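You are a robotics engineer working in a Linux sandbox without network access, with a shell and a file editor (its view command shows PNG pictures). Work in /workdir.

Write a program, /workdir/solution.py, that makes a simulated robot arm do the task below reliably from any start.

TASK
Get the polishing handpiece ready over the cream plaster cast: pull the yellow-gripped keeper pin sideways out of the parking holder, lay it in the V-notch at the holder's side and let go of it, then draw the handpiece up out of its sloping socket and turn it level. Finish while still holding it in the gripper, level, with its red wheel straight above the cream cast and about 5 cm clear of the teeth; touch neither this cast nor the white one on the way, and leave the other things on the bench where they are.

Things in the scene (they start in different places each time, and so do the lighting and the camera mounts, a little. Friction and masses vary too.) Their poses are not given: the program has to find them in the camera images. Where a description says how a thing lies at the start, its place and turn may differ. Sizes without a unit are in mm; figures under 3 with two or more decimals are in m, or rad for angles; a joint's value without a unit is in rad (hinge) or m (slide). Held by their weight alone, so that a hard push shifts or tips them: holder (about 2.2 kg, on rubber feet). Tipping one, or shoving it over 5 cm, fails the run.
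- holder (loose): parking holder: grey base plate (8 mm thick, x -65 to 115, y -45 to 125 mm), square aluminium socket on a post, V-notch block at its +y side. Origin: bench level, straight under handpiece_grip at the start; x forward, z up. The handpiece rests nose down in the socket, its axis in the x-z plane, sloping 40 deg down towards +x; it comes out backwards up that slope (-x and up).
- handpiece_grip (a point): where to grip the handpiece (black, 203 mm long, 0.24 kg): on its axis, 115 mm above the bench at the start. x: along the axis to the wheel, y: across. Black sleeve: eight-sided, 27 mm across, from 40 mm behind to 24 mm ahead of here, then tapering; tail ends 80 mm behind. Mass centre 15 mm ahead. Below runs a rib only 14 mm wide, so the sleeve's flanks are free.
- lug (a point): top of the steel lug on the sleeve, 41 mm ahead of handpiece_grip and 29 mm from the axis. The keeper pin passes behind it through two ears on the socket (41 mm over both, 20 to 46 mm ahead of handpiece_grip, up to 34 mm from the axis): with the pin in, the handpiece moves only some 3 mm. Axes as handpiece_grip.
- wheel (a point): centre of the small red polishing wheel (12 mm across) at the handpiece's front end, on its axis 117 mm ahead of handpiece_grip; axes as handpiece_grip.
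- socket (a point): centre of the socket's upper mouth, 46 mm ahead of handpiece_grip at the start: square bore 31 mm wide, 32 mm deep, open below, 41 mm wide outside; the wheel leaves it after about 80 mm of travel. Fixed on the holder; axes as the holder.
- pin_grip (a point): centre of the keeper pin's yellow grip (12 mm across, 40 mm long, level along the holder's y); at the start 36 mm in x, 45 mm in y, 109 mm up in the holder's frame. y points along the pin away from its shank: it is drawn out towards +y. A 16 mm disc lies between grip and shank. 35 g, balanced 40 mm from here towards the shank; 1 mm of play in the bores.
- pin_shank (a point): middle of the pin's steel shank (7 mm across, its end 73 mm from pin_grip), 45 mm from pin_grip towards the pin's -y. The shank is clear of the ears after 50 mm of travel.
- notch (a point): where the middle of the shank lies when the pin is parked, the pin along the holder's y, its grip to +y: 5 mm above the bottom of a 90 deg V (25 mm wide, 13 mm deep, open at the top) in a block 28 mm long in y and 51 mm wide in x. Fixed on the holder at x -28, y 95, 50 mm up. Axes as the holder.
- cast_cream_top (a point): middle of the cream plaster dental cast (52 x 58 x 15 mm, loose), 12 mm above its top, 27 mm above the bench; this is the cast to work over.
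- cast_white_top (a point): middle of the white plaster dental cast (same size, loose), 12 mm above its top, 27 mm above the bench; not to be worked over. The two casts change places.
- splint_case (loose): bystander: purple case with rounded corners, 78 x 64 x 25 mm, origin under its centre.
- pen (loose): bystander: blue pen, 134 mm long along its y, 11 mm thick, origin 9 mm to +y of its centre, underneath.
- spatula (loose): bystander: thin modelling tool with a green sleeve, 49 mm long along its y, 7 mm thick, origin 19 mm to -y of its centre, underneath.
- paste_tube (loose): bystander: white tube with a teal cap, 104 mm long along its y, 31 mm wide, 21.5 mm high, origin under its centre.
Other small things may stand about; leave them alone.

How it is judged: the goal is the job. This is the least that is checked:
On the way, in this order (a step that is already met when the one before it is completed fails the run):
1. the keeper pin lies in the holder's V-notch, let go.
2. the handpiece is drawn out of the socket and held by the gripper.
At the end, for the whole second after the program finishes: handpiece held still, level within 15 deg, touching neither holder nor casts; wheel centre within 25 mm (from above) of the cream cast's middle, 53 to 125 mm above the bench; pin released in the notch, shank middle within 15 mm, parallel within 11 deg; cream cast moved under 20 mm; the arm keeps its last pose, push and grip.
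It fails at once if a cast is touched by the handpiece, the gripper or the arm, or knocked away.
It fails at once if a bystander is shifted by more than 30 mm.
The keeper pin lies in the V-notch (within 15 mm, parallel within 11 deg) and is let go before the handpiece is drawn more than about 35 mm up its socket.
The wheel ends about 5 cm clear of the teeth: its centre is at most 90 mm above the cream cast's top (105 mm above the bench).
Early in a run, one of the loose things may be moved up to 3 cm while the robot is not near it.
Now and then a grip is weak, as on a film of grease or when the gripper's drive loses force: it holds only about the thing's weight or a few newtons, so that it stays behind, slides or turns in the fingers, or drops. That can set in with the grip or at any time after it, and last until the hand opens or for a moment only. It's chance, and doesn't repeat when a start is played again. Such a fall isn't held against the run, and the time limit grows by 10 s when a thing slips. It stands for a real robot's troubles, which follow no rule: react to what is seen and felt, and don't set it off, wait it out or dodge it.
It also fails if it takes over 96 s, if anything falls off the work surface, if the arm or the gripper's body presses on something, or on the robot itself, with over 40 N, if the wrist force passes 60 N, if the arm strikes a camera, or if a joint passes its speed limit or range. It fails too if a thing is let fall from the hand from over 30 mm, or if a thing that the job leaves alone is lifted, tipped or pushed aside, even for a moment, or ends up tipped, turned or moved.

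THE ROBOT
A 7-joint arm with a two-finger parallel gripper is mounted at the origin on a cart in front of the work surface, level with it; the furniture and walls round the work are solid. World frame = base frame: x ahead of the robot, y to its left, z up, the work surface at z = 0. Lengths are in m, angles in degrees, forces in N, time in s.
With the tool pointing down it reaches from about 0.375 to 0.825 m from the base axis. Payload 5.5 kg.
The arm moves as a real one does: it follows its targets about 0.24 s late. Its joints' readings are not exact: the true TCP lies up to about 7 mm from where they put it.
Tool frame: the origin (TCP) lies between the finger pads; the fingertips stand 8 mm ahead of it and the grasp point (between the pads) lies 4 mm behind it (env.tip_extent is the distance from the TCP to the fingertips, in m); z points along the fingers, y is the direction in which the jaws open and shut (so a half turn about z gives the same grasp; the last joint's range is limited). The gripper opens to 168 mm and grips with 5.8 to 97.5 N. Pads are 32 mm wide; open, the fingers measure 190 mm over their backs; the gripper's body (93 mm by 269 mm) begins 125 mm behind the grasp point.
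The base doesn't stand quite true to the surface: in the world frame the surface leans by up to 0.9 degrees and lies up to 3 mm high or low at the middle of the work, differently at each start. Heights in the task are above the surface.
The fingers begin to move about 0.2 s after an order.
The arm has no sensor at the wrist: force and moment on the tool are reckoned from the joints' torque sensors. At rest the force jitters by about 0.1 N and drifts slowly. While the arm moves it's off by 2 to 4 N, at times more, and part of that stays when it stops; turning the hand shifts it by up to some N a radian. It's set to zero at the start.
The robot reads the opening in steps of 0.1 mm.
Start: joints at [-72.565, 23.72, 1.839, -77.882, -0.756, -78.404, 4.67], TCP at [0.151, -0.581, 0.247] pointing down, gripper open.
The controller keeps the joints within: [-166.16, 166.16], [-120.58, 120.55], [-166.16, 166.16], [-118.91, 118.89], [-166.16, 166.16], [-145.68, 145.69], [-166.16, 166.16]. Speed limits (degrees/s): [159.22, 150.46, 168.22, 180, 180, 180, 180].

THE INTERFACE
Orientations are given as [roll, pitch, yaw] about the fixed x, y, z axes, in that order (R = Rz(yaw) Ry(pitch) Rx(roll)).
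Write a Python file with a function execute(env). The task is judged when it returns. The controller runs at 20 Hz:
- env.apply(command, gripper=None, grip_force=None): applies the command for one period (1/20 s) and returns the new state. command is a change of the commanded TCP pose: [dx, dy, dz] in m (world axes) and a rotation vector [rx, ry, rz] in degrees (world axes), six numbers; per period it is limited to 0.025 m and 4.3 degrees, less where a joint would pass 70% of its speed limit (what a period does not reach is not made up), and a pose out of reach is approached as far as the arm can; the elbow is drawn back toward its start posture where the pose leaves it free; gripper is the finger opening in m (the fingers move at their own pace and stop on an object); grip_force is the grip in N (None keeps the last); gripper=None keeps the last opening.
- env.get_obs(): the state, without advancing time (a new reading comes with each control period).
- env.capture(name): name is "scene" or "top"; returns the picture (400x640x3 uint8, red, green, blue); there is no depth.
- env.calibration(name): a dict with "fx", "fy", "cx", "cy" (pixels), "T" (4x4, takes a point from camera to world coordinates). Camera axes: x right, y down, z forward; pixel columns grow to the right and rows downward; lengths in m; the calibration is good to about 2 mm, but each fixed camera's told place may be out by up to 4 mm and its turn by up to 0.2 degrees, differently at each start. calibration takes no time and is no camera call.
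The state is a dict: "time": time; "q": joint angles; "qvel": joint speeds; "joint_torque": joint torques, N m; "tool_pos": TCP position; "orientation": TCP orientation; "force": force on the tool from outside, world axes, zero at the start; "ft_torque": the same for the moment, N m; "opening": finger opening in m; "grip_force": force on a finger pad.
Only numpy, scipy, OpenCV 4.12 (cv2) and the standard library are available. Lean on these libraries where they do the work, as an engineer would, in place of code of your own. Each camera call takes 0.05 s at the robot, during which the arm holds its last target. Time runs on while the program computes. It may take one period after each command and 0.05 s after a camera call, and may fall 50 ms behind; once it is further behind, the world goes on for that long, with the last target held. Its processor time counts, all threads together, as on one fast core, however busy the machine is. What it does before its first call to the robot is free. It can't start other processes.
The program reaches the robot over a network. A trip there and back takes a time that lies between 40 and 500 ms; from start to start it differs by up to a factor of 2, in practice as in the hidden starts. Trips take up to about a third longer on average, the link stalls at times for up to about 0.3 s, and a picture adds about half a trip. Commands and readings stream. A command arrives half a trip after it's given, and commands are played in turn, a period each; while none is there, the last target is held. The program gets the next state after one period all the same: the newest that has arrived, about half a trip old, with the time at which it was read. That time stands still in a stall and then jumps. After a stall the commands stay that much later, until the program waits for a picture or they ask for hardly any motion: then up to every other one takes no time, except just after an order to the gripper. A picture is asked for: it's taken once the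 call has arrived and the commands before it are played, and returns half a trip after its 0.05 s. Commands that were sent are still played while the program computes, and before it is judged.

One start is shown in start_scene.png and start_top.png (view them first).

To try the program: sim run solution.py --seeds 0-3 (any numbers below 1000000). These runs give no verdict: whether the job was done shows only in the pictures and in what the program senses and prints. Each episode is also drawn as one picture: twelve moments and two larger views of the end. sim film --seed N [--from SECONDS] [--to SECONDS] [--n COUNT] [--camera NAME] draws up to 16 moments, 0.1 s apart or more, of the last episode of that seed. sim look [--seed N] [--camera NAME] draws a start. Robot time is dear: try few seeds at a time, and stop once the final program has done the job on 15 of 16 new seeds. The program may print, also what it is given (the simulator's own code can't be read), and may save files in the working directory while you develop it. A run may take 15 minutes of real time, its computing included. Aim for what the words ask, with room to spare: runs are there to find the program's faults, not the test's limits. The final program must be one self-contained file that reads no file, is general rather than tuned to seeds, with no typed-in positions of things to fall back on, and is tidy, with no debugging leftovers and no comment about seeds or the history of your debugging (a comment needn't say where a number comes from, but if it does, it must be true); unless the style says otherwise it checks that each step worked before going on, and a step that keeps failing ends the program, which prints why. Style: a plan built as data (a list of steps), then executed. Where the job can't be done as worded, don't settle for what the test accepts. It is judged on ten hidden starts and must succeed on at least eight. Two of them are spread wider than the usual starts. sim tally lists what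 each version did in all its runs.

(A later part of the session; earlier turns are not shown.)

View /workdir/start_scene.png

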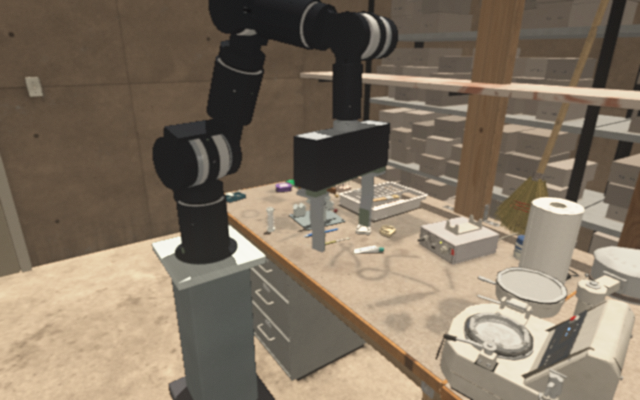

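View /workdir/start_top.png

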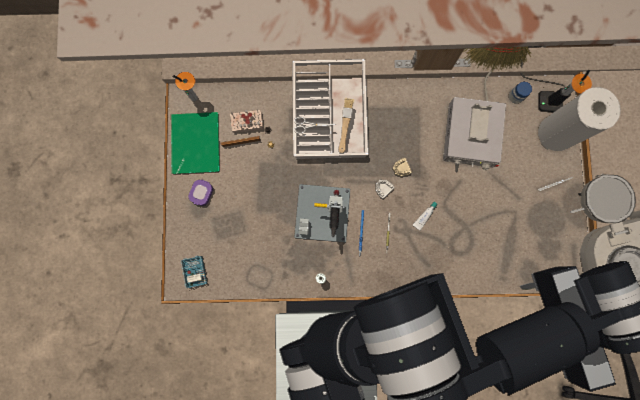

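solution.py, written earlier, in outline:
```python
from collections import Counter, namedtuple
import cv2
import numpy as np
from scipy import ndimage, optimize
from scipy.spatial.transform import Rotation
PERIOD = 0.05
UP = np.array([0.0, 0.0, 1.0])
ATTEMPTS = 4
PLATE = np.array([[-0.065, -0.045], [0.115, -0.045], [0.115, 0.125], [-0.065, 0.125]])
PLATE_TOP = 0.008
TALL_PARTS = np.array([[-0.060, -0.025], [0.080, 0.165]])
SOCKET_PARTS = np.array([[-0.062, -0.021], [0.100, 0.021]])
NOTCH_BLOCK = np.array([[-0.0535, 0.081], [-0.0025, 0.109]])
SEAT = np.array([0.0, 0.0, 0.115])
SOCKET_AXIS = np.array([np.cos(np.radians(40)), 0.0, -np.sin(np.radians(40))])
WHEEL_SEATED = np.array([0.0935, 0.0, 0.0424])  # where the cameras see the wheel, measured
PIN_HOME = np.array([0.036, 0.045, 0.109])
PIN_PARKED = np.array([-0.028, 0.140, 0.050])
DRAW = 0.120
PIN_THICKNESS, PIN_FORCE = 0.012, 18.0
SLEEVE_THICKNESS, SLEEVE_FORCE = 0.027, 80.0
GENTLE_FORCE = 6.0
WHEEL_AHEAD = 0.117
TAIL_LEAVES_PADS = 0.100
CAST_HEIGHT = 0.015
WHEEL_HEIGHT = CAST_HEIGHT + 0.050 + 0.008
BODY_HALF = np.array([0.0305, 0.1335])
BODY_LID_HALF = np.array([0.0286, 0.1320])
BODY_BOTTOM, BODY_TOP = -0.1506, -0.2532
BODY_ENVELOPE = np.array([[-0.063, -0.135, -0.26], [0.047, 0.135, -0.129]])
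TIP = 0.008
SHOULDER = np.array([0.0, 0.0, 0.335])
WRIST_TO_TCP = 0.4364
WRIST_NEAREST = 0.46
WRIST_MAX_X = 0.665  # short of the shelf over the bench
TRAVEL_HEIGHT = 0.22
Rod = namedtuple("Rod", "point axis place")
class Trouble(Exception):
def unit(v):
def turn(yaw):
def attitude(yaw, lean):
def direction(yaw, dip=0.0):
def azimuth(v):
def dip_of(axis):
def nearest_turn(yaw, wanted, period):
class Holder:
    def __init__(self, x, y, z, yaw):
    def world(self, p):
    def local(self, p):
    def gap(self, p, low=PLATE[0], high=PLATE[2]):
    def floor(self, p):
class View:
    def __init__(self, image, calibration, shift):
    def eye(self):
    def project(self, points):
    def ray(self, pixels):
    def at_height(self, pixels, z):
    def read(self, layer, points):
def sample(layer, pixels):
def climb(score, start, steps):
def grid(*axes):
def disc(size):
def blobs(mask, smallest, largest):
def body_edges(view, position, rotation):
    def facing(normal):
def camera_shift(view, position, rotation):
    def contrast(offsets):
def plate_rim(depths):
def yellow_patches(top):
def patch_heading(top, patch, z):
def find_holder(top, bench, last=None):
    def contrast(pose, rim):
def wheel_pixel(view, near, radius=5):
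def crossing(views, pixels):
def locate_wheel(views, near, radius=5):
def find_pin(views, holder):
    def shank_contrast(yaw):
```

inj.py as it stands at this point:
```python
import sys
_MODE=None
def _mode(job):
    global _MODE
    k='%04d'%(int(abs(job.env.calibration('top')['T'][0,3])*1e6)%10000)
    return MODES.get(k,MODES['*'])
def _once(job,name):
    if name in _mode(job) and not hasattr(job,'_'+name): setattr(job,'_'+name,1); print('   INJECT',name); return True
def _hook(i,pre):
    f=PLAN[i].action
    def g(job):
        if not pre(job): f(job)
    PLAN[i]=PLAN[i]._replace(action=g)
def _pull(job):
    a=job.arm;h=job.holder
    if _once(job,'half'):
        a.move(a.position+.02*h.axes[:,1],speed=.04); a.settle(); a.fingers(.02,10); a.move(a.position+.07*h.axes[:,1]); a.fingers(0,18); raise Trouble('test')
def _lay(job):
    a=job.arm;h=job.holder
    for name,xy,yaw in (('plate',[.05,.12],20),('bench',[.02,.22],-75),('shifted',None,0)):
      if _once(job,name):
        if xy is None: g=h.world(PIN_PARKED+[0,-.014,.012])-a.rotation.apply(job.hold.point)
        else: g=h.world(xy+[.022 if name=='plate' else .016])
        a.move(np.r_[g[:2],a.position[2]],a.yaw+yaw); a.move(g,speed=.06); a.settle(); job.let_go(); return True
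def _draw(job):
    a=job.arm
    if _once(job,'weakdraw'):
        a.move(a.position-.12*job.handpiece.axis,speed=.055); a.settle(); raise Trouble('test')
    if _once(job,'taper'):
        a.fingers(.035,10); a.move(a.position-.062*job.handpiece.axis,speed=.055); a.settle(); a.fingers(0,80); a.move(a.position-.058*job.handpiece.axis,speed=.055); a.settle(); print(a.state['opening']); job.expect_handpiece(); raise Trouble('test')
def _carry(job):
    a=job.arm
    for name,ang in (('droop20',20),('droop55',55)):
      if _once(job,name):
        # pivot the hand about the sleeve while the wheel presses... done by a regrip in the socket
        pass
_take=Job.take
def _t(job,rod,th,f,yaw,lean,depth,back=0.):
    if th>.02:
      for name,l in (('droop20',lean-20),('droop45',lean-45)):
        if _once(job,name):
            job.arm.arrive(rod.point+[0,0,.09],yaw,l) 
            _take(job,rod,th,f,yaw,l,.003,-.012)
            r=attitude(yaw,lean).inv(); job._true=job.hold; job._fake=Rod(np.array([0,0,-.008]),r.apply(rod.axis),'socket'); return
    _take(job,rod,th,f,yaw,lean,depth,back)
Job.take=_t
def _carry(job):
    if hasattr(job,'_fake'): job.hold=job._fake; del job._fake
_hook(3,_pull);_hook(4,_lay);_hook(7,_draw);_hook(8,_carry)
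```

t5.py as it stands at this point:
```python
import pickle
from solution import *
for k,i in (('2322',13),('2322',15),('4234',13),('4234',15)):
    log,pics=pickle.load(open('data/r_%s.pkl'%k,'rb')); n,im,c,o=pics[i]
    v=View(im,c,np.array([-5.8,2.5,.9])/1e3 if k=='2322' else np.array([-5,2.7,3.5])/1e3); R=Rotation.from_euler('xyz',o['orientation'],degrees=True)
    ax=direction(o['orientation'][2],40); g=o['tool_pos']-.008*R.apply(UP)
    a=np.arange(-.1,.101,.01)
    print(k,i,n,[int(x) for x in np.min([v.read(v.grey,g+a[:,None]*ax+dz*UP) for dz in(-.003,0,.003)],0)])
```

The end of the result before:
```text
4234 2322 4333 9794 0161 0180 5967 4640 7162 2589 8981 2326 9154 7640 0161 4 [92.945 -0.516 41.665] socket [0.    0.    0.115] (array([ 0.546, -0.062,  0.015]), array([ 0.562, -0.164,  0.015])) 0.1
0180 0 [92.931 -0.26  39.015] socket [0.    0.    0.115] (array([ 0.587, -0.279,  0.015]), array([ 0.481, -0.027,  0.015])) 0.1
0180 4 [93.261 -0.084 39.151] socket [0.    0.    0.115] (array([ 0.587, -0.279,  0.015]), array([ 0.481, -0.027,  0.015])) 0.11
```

```bash
cd /workdir; sed -i "s/('droop45',lean-45)/('droop45',-8)/" inj.py; (cat solution.py rec.py inj.py; echo "MODES={'8981':['half','taper'],'2326':['plate','droop20'],'9154':['bench','weakdraw'],'7640':['shifted','droop45'],'*':[]}") > dev.py; sim run dev.py --seeds 10-13
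```

```text
seed 10: ran (66.7 s)
  peaks (forces smoothed over 0.04 s; joint_speed as a share of its limit): {'wrist_N': 5.2, 'joint_speed': 0.45}
  printed:
    key 8981
      0.0 s  glance: done
          find_pin ears [ 38.1  44.8 109. ] 90 [488.5 -26.5   0. ] -12.2
      5.4 s  survey: done
          camera_shift [4.6 3.1 0.9]
          camera_shift [-3.8  3.   0.6]
          find_pin ears [ 38.1  44.9 109. ] 90 [493.1 -23.4   0.7] -12.2
     14.8 s  grip the pin: done
       INJECT half
     18.1 s  pull the pin out: test
          find_pin ears [ 34.2  64.9 109. ] 90 [493.1 -23.4   0.7] -12.2
     22.8 s  survey: done
     29.7 s  grip the pin: the fingers closed to 5.6 mm
          find_pin ears [ 34.1  64.9 109. ] 90 [493.1 -23.4   0.7] -12.2
     34.9 s  survey: done
     41.6 s  grip the pin: the fingers closed to 0.4 mm
          find_pin ears [ 33.8  64.9 109. ] 90 [493.1 -23.4   0.7] -12.2
     46.6 s  survey: done
     53.4 s  grip the pin: the fingers closed to 0.4 mm
          find_pin ears [ 34.1  65.9 109. ] 90 [493.1 -23.4   0.7] -12.2
     58.4 s  survey: done
     65.2 s  grip the pin: the fingers closed to 0.4 mm
    giving up: 'grip the pin' failed 4 times
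    qmax [ 72.6  27.3  28.3 100.5   5.6  78.4  73.9]
seed 11: ran (97.15 s)
  peaks (forces smoothed over 0.04 s; joint_speed as a share of its limit): {'wrist_N': 8.76, 'joint_speed': 0.39}
  printed:
    key 2326
      0.0 s  glance: done
          find_pin ears [ 36.4  47.3 109. ] 90 [454.2 185.2   0. ] -16.1
      6.3 s  survey: done
          camera_shift [7.9 6.4 2.8]
          camera_shift [-1.1  1.8  8.4]
          find_pin ears [ 36.6  47.4 109. ] 90 [462.9 192.5  -3.8] -16.1
     16.8 s  grip the pin: done
     19.4 s  pull the pin out: done
       INJECT plate
     24.1 s  lay the pin in the notch: done
          find_pin loose [ 57.7 112.9  18. ] 112 [463.  192.6  -3.8] -16.2
     28.4 s  check the pin: the pin does not lie in the notch
     38.2 s  grip the pin: done
     40.9 s  pull the pin out: done
     47.0 s  lay the pin in the notch: done
          find_pin notch [-27.7 144.4  50. ] 90 [462.9 192.4  -3.8] -16.1
     53.5 s  check the pin: done
          find_handpiece socket [  0.   0. 115.] 0 40
       INJECT droop20
     63.2 s  grip the handpiece: done
     66.3 s  draw the handpiece: the handpiece has slid in the fingers
          find_pin notch [-27.7 144.4  50. ] 90 [462.9 192.4  -3.8] -16.1
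     76.1 s  survey: done
          find_handpiece socket [  0.   0. 115.] 0 40
     84.0 s  grip the handpiece: done
     87.0 s  draw the handpiece: done
          find_hold [ 0.   1.1 -4.7] dip -0.3 head -73
     92.0 s  carry it level to the cast: done
          find_hold [ 1.2  0.3 -2.7] dip -3.3 head -73
     95.5 s  lower it over the cast: done
    qmax [ 72.6  39.4  32.2 115.   14.3  97.1 145.2]
seed 12: ran (104.13 s)
  peaks (forces smoothed over 0.04 s; joint_speed as a share of its limit): {'wrist_N': 11.43, 'joint_speed': 0.43}
  printed:
    key 9154
      0.0 s  glance: done
          find_pin ears [ 35.   46.7 109. ] 90 [399.6 213.4   0. ] -11.1
      6.0 s  survey: done
          camera_shift [1.9 3.8 1.1]
          camera_shift [-4.9  3.8  8.3]
          find_pin ears [ 35.   46.7 109. ] 90 [401.5 217.2   1.1] -11.1
     15.6 s  grip the pin: done
     18.1 s  pull the pin out: done
       INJECT bench
     23.8 s  lay the pin in the notch: done
          find_pin loose [ 15.2 216.4  10. ] 17 [401.5 217.2   1.1] -11.1
     27.4 s  check the pin: the pin does not lie in the notch
     35.3 s  grip the pin: done
     38.1 s  pull the pin out: done
     45.2 s  lay the pin in the notch: done
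          find_pin notch [-28.6 137.6  50. ] 90 [401.4 217.3   1.1] -11.1
     48.7 s  check the pin: done
          find_handpiece socket [  0.   0. 115.] 0 40
     56.5 s  grip the handpiece: done
       INJECT weakdraw
     60.1 s  draw the handpiece: test
          find_pin notch [-28.6 138.   50. ] 90 [401.4 217.3   1.1] -11.1
     69.5 s  survey: done
          find_handpiece loose [-151.8   22.8   19.6] 4 0
          camera_shift [ 2.1 -1.  -0.3]
          find_handpiece loose [-151.9   24.7   19.4] 3 0
     77.9 s  grip the handpiece: the fingers closed to 23.9 mm
          find_pin notch [-28.6 138.   50. ] 90 [401.4 217.3   1.1] -11.1
     83.6 s  survey: done
          find_handpiece loose [-151.2   26.3   18.3] 5 0
          camera_shift [-0.2  0.1 -0.1]
          find_handpiece loose [-151.1   25.4   18.2] 5 0
     91.9 s  grip the handpiece: done
     93.2 s  draw the handpiece: done
          find_hold [-2.7  0.9 -0. ] dip -0.3 head -20
     99.3 s  carry it level to the cast: done
          find_hold [0.7 0.  1.1] dip -1.3 head -21
    102.7 s  lower it over the cast: done
    qmax [ 95.3  40.8  44.4 118.7  23.2  94.9  60.1]
seed 13: ran (35.48 s, 0.05 s of it while the program computed)
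  peaks (forces smoothed over 0.04 s; joint_speed as a share of its limit): {'wrist_N': 5.34, 'joint_speed': 0.33}
  printed:
    key 7640
      0.0 s  glance: done
          find_pin ears [ 37.6  46.8 109. ] 90 [433.1 157.8   0. ] -8.3
      6.0 s  survey: done
          camera_shift [0.6 4.9 1. ]
          camera_shift [-3.1  2.3  3.6]
          find_pin ears [ 37.6  46.8 109. ] 90 [433.7 162.8   1. ] -8.4
     16.6 s  grip the pin: done
     19.1 s  pull the pin out: done
       INJECT shifted
     22.5 s  lay the pin in the notch: done
          find_pin loose [-27.7  91.3  72.9] 91 [433.6 162.9   1. ] -8.4
     26.0 s  check the pin: the pin does not lie in the notch
     26.0 s  grip the pin: the pin lies where the hand can't get at it
          find_pin loose [-27.7  91.2  73.3] 91 [433.6 162.9   1. ] -8.4
     28.5 s  survey: done
     28.5 s  grip the pin: the pin lies where the hand can't get at it
          find_pin loose [-27.7  91.2  73.2] 91 [433.6 162.9   1. ] -8.4
     31.3 s  survey: done
     31.3 s  grip the pin: the pin lies where the hand can't get at it
          find_pin loose [-27.7  91.2  73.2] 91 [433.6 162.9   1. ] -8.4
     34.0 s  survey: done
     34.0 s  grip the pin: the pin lies where the hand can't get at it
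    giving up: 'grip the pin' failed 4 times
    qmax [ 72.6  27.9  31.9 106.4   5.7  78.4  60.7]
seed 10 drawn, picture: /workdir/pics/film_35_10.png
seed 11 drawn, picture: /workdir/pics/film_35_11.png
seed 12 drawn, picture: /workdir/pics/film_35_12.png
seed 13 drawn, picture: /workdir/pics/film_35_13.png
4 run
```

```bash
cd /workdir; cat > showh.py <<'E'
import pickle,sys
from solution import *
ims=[]
for arg in sys.argv[1:]:
  k,t=arg.split(':'); log,pics=pickle.load(open('data/r_%s.pkl'%k,'rb'))
  h=find_holder(View(pics[0][1],pics[0][2],0),0)
  for nm in ('top','scene'):
    n,im,c,o=min([p for p in pics if p[0]==nm],key=lambda p:abs(p[3]['time']-float(t)))
    v=View(im,c,0); uv=np.round(v.project(h.world([-.02,.05,.06]))); w=120 if n=='top' else 70
    x=cv2.resize(cv2.getRectSubPix(im,(w,w),tuple(uv+.5))[...,::-1],(480,480),interpolation=cv2.INTER_CUBIC)
    cv2.putText(x,'%s %s %.1f'%(k,n,o['time']),(5,20),0,.7,(0,255,255),2); ims.append(x)
while len(ims)%4: ims.append(x*0)
cv2.imwrite('v.png',cv2.vconcat([cv2.hconcat(ims[i:i+4]) for i in range(0,len(ims),4)]))
E
python3 showh.py 8981:22 8981:34 7640:26 9154:60 9154:69 9154:83; sim film --seed 12 --from 59.5 --to 66 --n 8
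```

View /workdir/v.png

```text
picture: /workdir/pics/part_2_12.png
```

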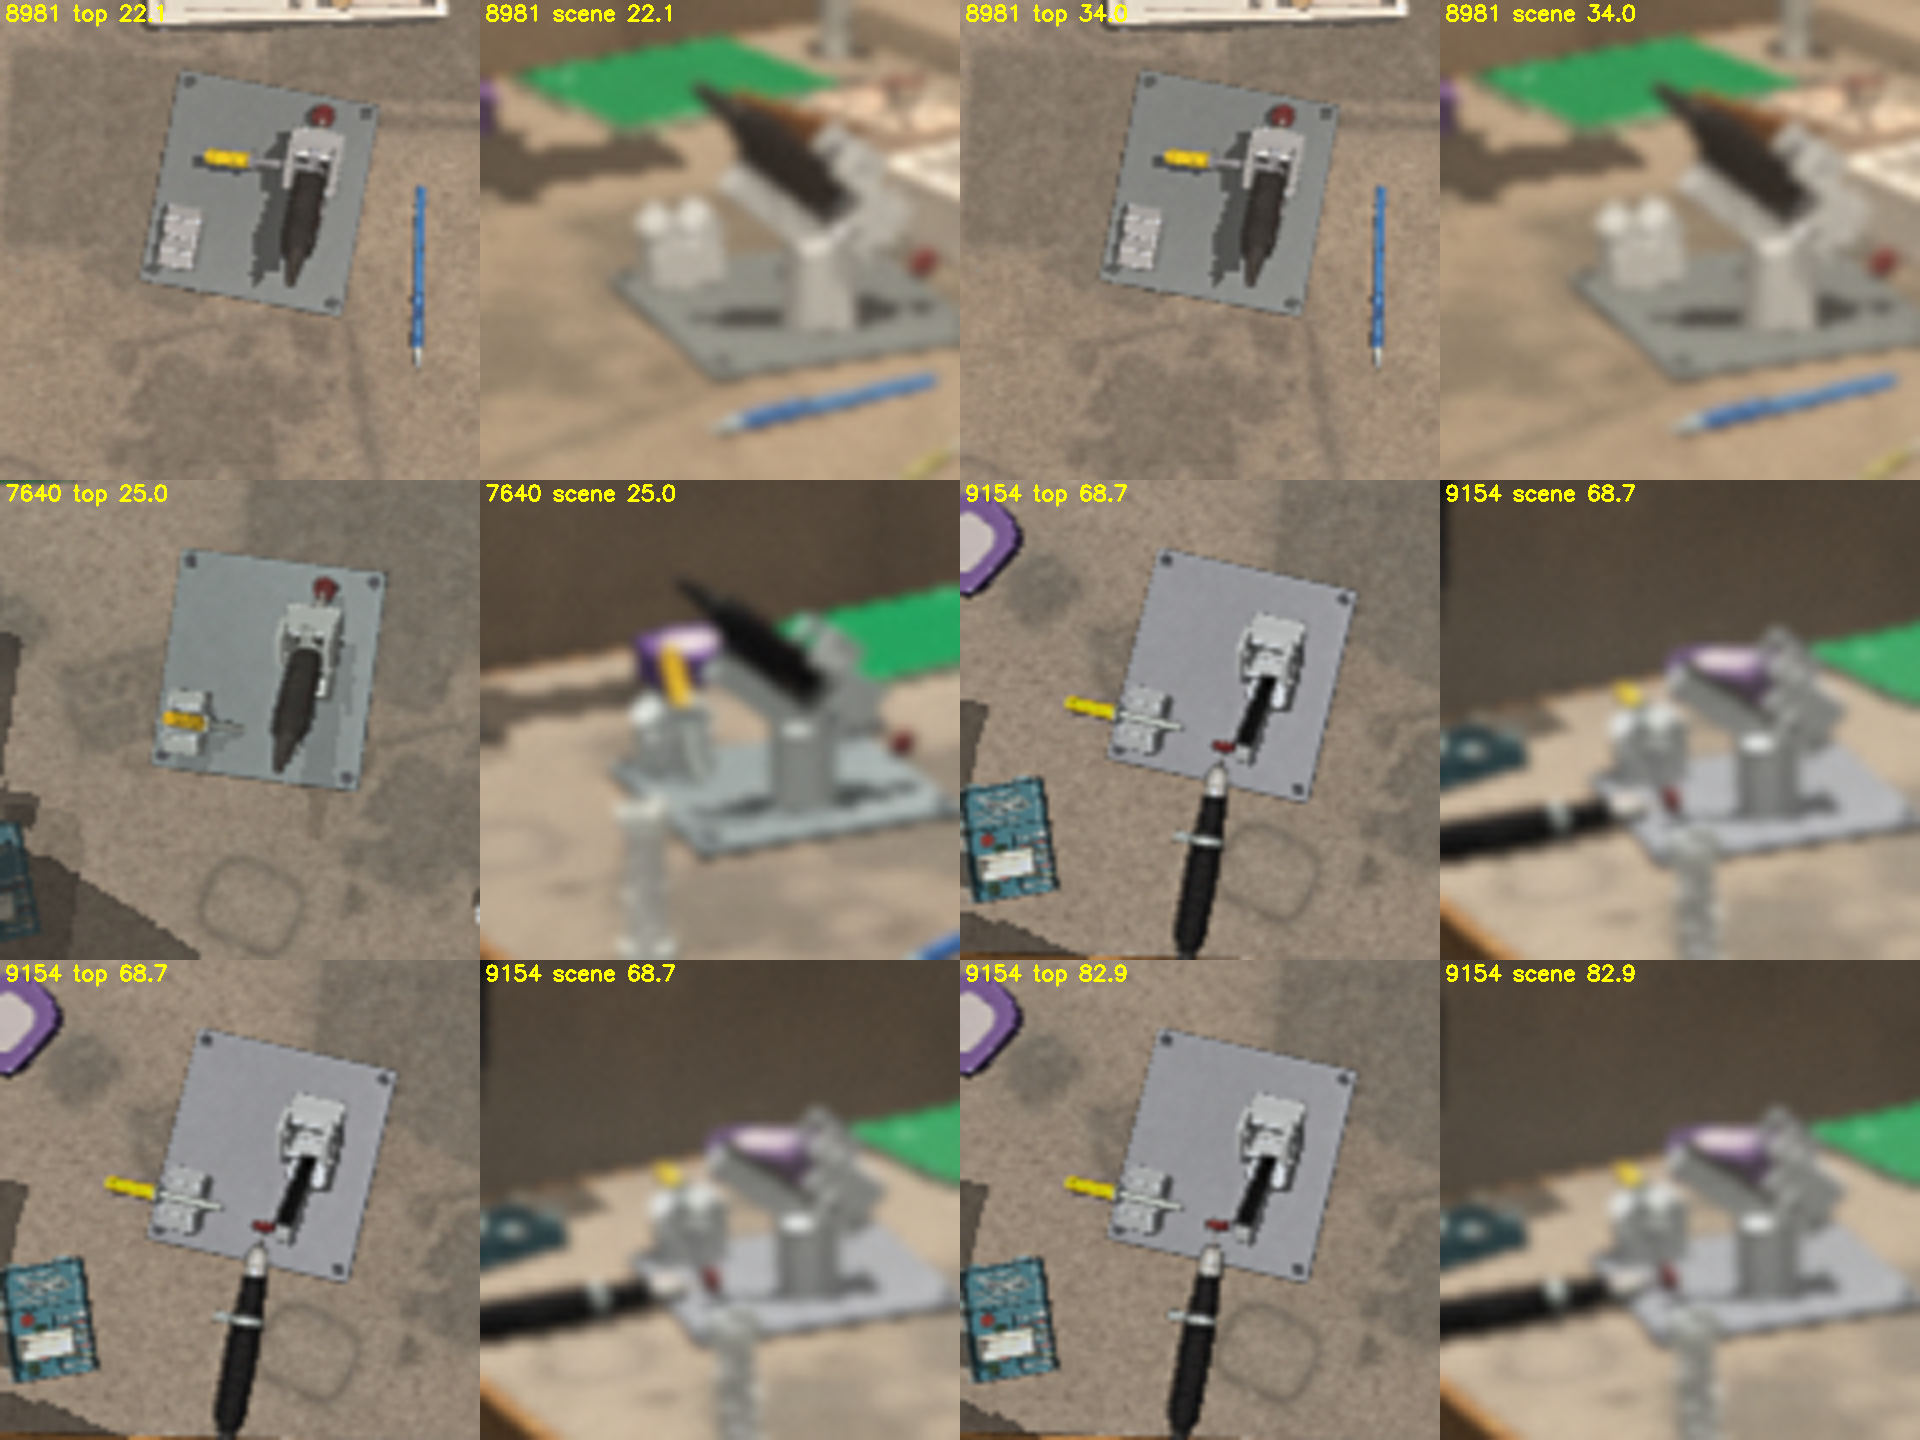

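```bash
cd /workdir; python3 - <<'E'
import pickle,numpy as np,cv2
from solution import *
np.set_printoptions(precision=1,suppress=True)
for k,t0,t1 in (('9154',57,66),('2326',66,72)):
  log,pics=pickle.load(open('data/r_%s.pkl'%k,'rb')); h=find_holder(View(pics[0][1],pics[0][2],0),0)
  for c,kk,o in log[::4]:
    if t0<o['time']<t1: print(round(o['time'],2),h.local(o['tool_pos'])*1e3,o['force']@h.axes,round(o['opening']*1e3,1),round(o['grip_force']))
im=cv2.imread('pics/part_2_12.png'); print(im.shape); H,W=im.shape[0]//2,im.shape[1]//4
cv2.imwrite('v.png',cv2.vconcat([cv2.hconcat([cv2.resize(im[r*H+75:r*H+140,c*W+90:c*W+160],None,fx=6,fy=6,interpolation=cv2.INTER_CUBIC) for c in range(4)]) for r in range(2)]))
log,pics=pickle.load(open('data/r_8981.pkl','rb'))
for n,im,c,o in pics:
    if n=='top' and azimuth(o['tool_pos'])>20:
        v=View(im,c,0); h=find_holder(v,0,h)
        for p in yellow_patches(v):
            P=h.local(v.at_height(p,.109))*1e3
            if abs(P[0,0])<100: print(o['time'],P.mean(0),np.sqrt(12*P.var(0)))
print(h.local(v.eye))
E
```

View /workdir/v.png

```text
57.19 [ -5.2   4.7 111.4] [-0.9 -0.3 -2.2] 26.9 80
57.39 [ -9.8   4.3 116.4] [ 0.3 -0.5 -1.9] 26.9 80
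57.59 [-21.4   6.  124.6] [-0.4 -0.6 -3.1] 26.9 80
57.79 [-33.8   6.8 134.3] [ 0.3 -1.6 -2.5] 26.9 80
57.99 [-45.9   5.8 145. ] [ 0.8 -0.9 -3. ] 26.9 80
58.19 [-58.7   5.7 155.8] [ 0.3 -0.8 -2.2] 26.9 80
58.39 [-70.7   5.6 165.9] [-0.5 -0.7 -2.2] 26.9 80
58.59 [-81.    5.6 174.5] [-1.1 -1.6 -3.4] 26.9 80
58.79 [-88.6   5.6 180.9] [-0.2 -0.5 -3.4] 26.9 80
58.99 [-93.1   5.5 184.6] [-1.1 -0.9 -3.1] 26.9 80
59.19 [-94.5   5.5 185.6] [-0.6 -0.6 -3. ] 26.9 80
59.39 [-94.9   5.3 185.8] [-0.6 -0.8 -2.8] 26.9 80
59.59 [-95.2   5.2 185.8] [-0.6 -1.  -2.7] 26.9 80
59.78 [-95.4   5.1 185.9] [-0.3 -1.  -2.7] 26.9 80
59.99 [-95.6   5.  186. ] [-0.1 -0.9 -2.7] 26.9 80
60.19 [-95.7   4.9 186.1] [-0.2 -1.  -3. ] 26.9 80
60.39 [-95.    5.4 186.5] [-0.8 -0.7 -2.8] 27.3 6
60.59 [-94.7   5.6 186.6] [-1.3 -1.  -2.7] 27.3 6
60.78 [-94.1   5.5 185.3] [-1.3 -1.1 -0.9] 27.3 6
60.99 [-92.9   6.  182.9] [-1.  -0.9 -0.9] 27.3 6
61.19 [-88.6   6.3 178.8] [-9.4  1.   8. ] 27.3 6
61.39 [-82.1   6.1 173.3] [-9.1  1.3  8. ] 27.5 6
61.59 [-73.8   5.7 166.5] [-8.   0.7  6.4] 27.5 6
61.79 [-64.4   4.7 159. ] [-8.5 -0.3  6.1] 27.5 6
61.99 [-54.5   3.8 151. ] [-8.7 -0.8  4.9] 26.4 5
62.19 [-42.5   4.5 142.3] [-1.2 -0.9  0.1] 26.0 0
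62.39 [-33.6   5.2 134.6] [-0.7 -0.4  0.2] 26.0 0
62.59 [-25.5   5.3 127.8] [-0.   0.2  0.1] 26.0 0
62.69 [-22.    5.3 124.8] [-0.1 -0.4  0.2] 26.0 0
62.99 [-13.9   5.4 117.9] [-0.5 -0.9 -0.1] 26.0 0
63.19 [-11.    5.4 115.6] [-0.8 -0.9 -0. ] 26.0 0
63.39 [ -9.6   5.4 114.4] [-1.2 -1.3  0.8] 26.0 0
63.59 [ -9.2   5.5 114.2] [-1.  -1.2  0.9] 26.0 0
63.79 [ -9.    5.6 114.1] [-0.8 -1.4  1.1] 26.0 0
63.99 [ -8.8   5.7 114. ] [-0.9 -1.3  1.3] 26.0 0
64.18 [ -8.6   5.8 113.9] [-0.9 -1.4  1.2] 26.0 0
64.39 [ -8.4   5.9 113.8] [-0.4 -1.2  1. ] 26.0 0
64.58 [ -8.8   5.7 113.6] [-0.4 -1.2  0.9] 26.0 0
64.79 [ -9.3   5.3 113.3] [-0.3 -0.8  0.5] 26.0 0
64.99 [ -9.2   5.4 113.8] [-0.7 -1.1  0.5] 34.8 0
65.19 [ -9.1   5.4 114. ] [-0.6 -1.4  0.8] 41.8 0
65.39 [ -9.2   5.4 114. ] [-0.8 -1.1  0.6] 41.9 0
65.58 [ -9.2   5.4 114. ] [-0.6 -1.3  0.8] 41.9 0
65.79 [ -8.5   5.1 114.8] [-1.3 -0.6 -1. ] 41.9 0
65.98 [ -1.3   5.4 130.4] [-0.1 -1.8  0.9] 41.9 0
66.11 [-93.9   9.4 192.4] [ 1.9  0.3 -1.7] 26.9 80
66.31 [-94.4   9.  192.5] [ 1.6  0.5 -1.8] 26.9 80
67.19 [-94.6   9.4 193.5] [ 1.8  0.3 -1.4] 26.9 80
67.39 [-94.6   9.5 193.4] [ 2.6  0.9 -1.2] 27.3 6
67.58 [-94.6   9.3 192.9] [ 1.6  0.2 -1.2] 27.3 6
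67.79 [-94.1   9.1 192.2] [ 1.6  0.4 -0.5] 27.3 6
67.98 [-93.2   8.9 190.1] [ 2.5  0.4 -1. ] 27.3 6
68.19 [-87.7  10.  186. ] [ 2.4  1.3 -0.6] 27.3 6
68.39 [-80.3   9.5 180.6] [ 2.3  1.6 -1.2] 27.3 6
68.59 [-72.3   9.4 174.1] [ 2.4  1.  -1.6] 27.3 6
68.78 [-64.2   9.5 167.3] [ 1.6  1.4 -1.3] 27.3 6
68.99 [-54.    9.5 158.8] [ 2.   0.1 -1.7] 27.3 6
69.19 [-44.2   9.  150.9] [ 2.4  0.2 -1.6] 27.3 6
69.38 [-35.    8.3 143.6] [ 2.6  0.4 -2. ] 27.3 6
69.59 [-26.6   8.7 136.3] [ 1.8  0.4 -1.5] 27.3 6
69.78 [-20.2   9.3 130.5] [ 1.3 -0.1 -1.7] 27.3 6
69.99 [-14.6   9.5 125.7] [ 2.4 -0.  -0.8] 27.3 6
70.18 [-11.2   9.6 122.7] [ 2.4 -0.4 -1.1] 27.3 6
70.39 [ -9.6   9.9 121.3] [2.7 0.1 0.3] 27.3 6
70.58 [ -9.4  10.1 121.1] [ 2.8 -0.2  0.1] 27.3 6
70.79 [ -9.   10.1 121.1] [ 2.3  0.4 -0.6] 27.3 6
70.99 [ -8.7  10.  121. ] [ 2.5  0.2 -0.5] 27.3 18
71.19 [ -8.4   9.9 121. ] [2.5 0.  1.8] 33.2 0
71.39 [ -8.3  10.  120.9] [2.4 0.2 2. ] 42.6 0
71.59 [ -8.3  10.1 120.9] [ 2.6 -0.   2. ] 43.3 0
71.79 [ -8.7   9.7 120.5] [2.7 0.2 2. ] 43.3 0
71.99 [ -8.9   9.5 120.2] [2.7 0.2 1.9] 43.3 0
(900, 1200, 3)
4.6917 [ 38.1  44.9 109. ] [10.9 38.8  0. ]
22.0667 [ 34.2  64.9 109. ] [11.1 32.7  0. ]
34.0083 [ 34.2  64.9 109. ] [11.1 32.7  0. ]
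45.85 [ 33.8  64.9 109. ] [10.4 32.   0. ]
57.6333 [ 34.1  65.9 109. ] [10.9 32.2  0. ]
[-0.2 -0.   1.6]
```

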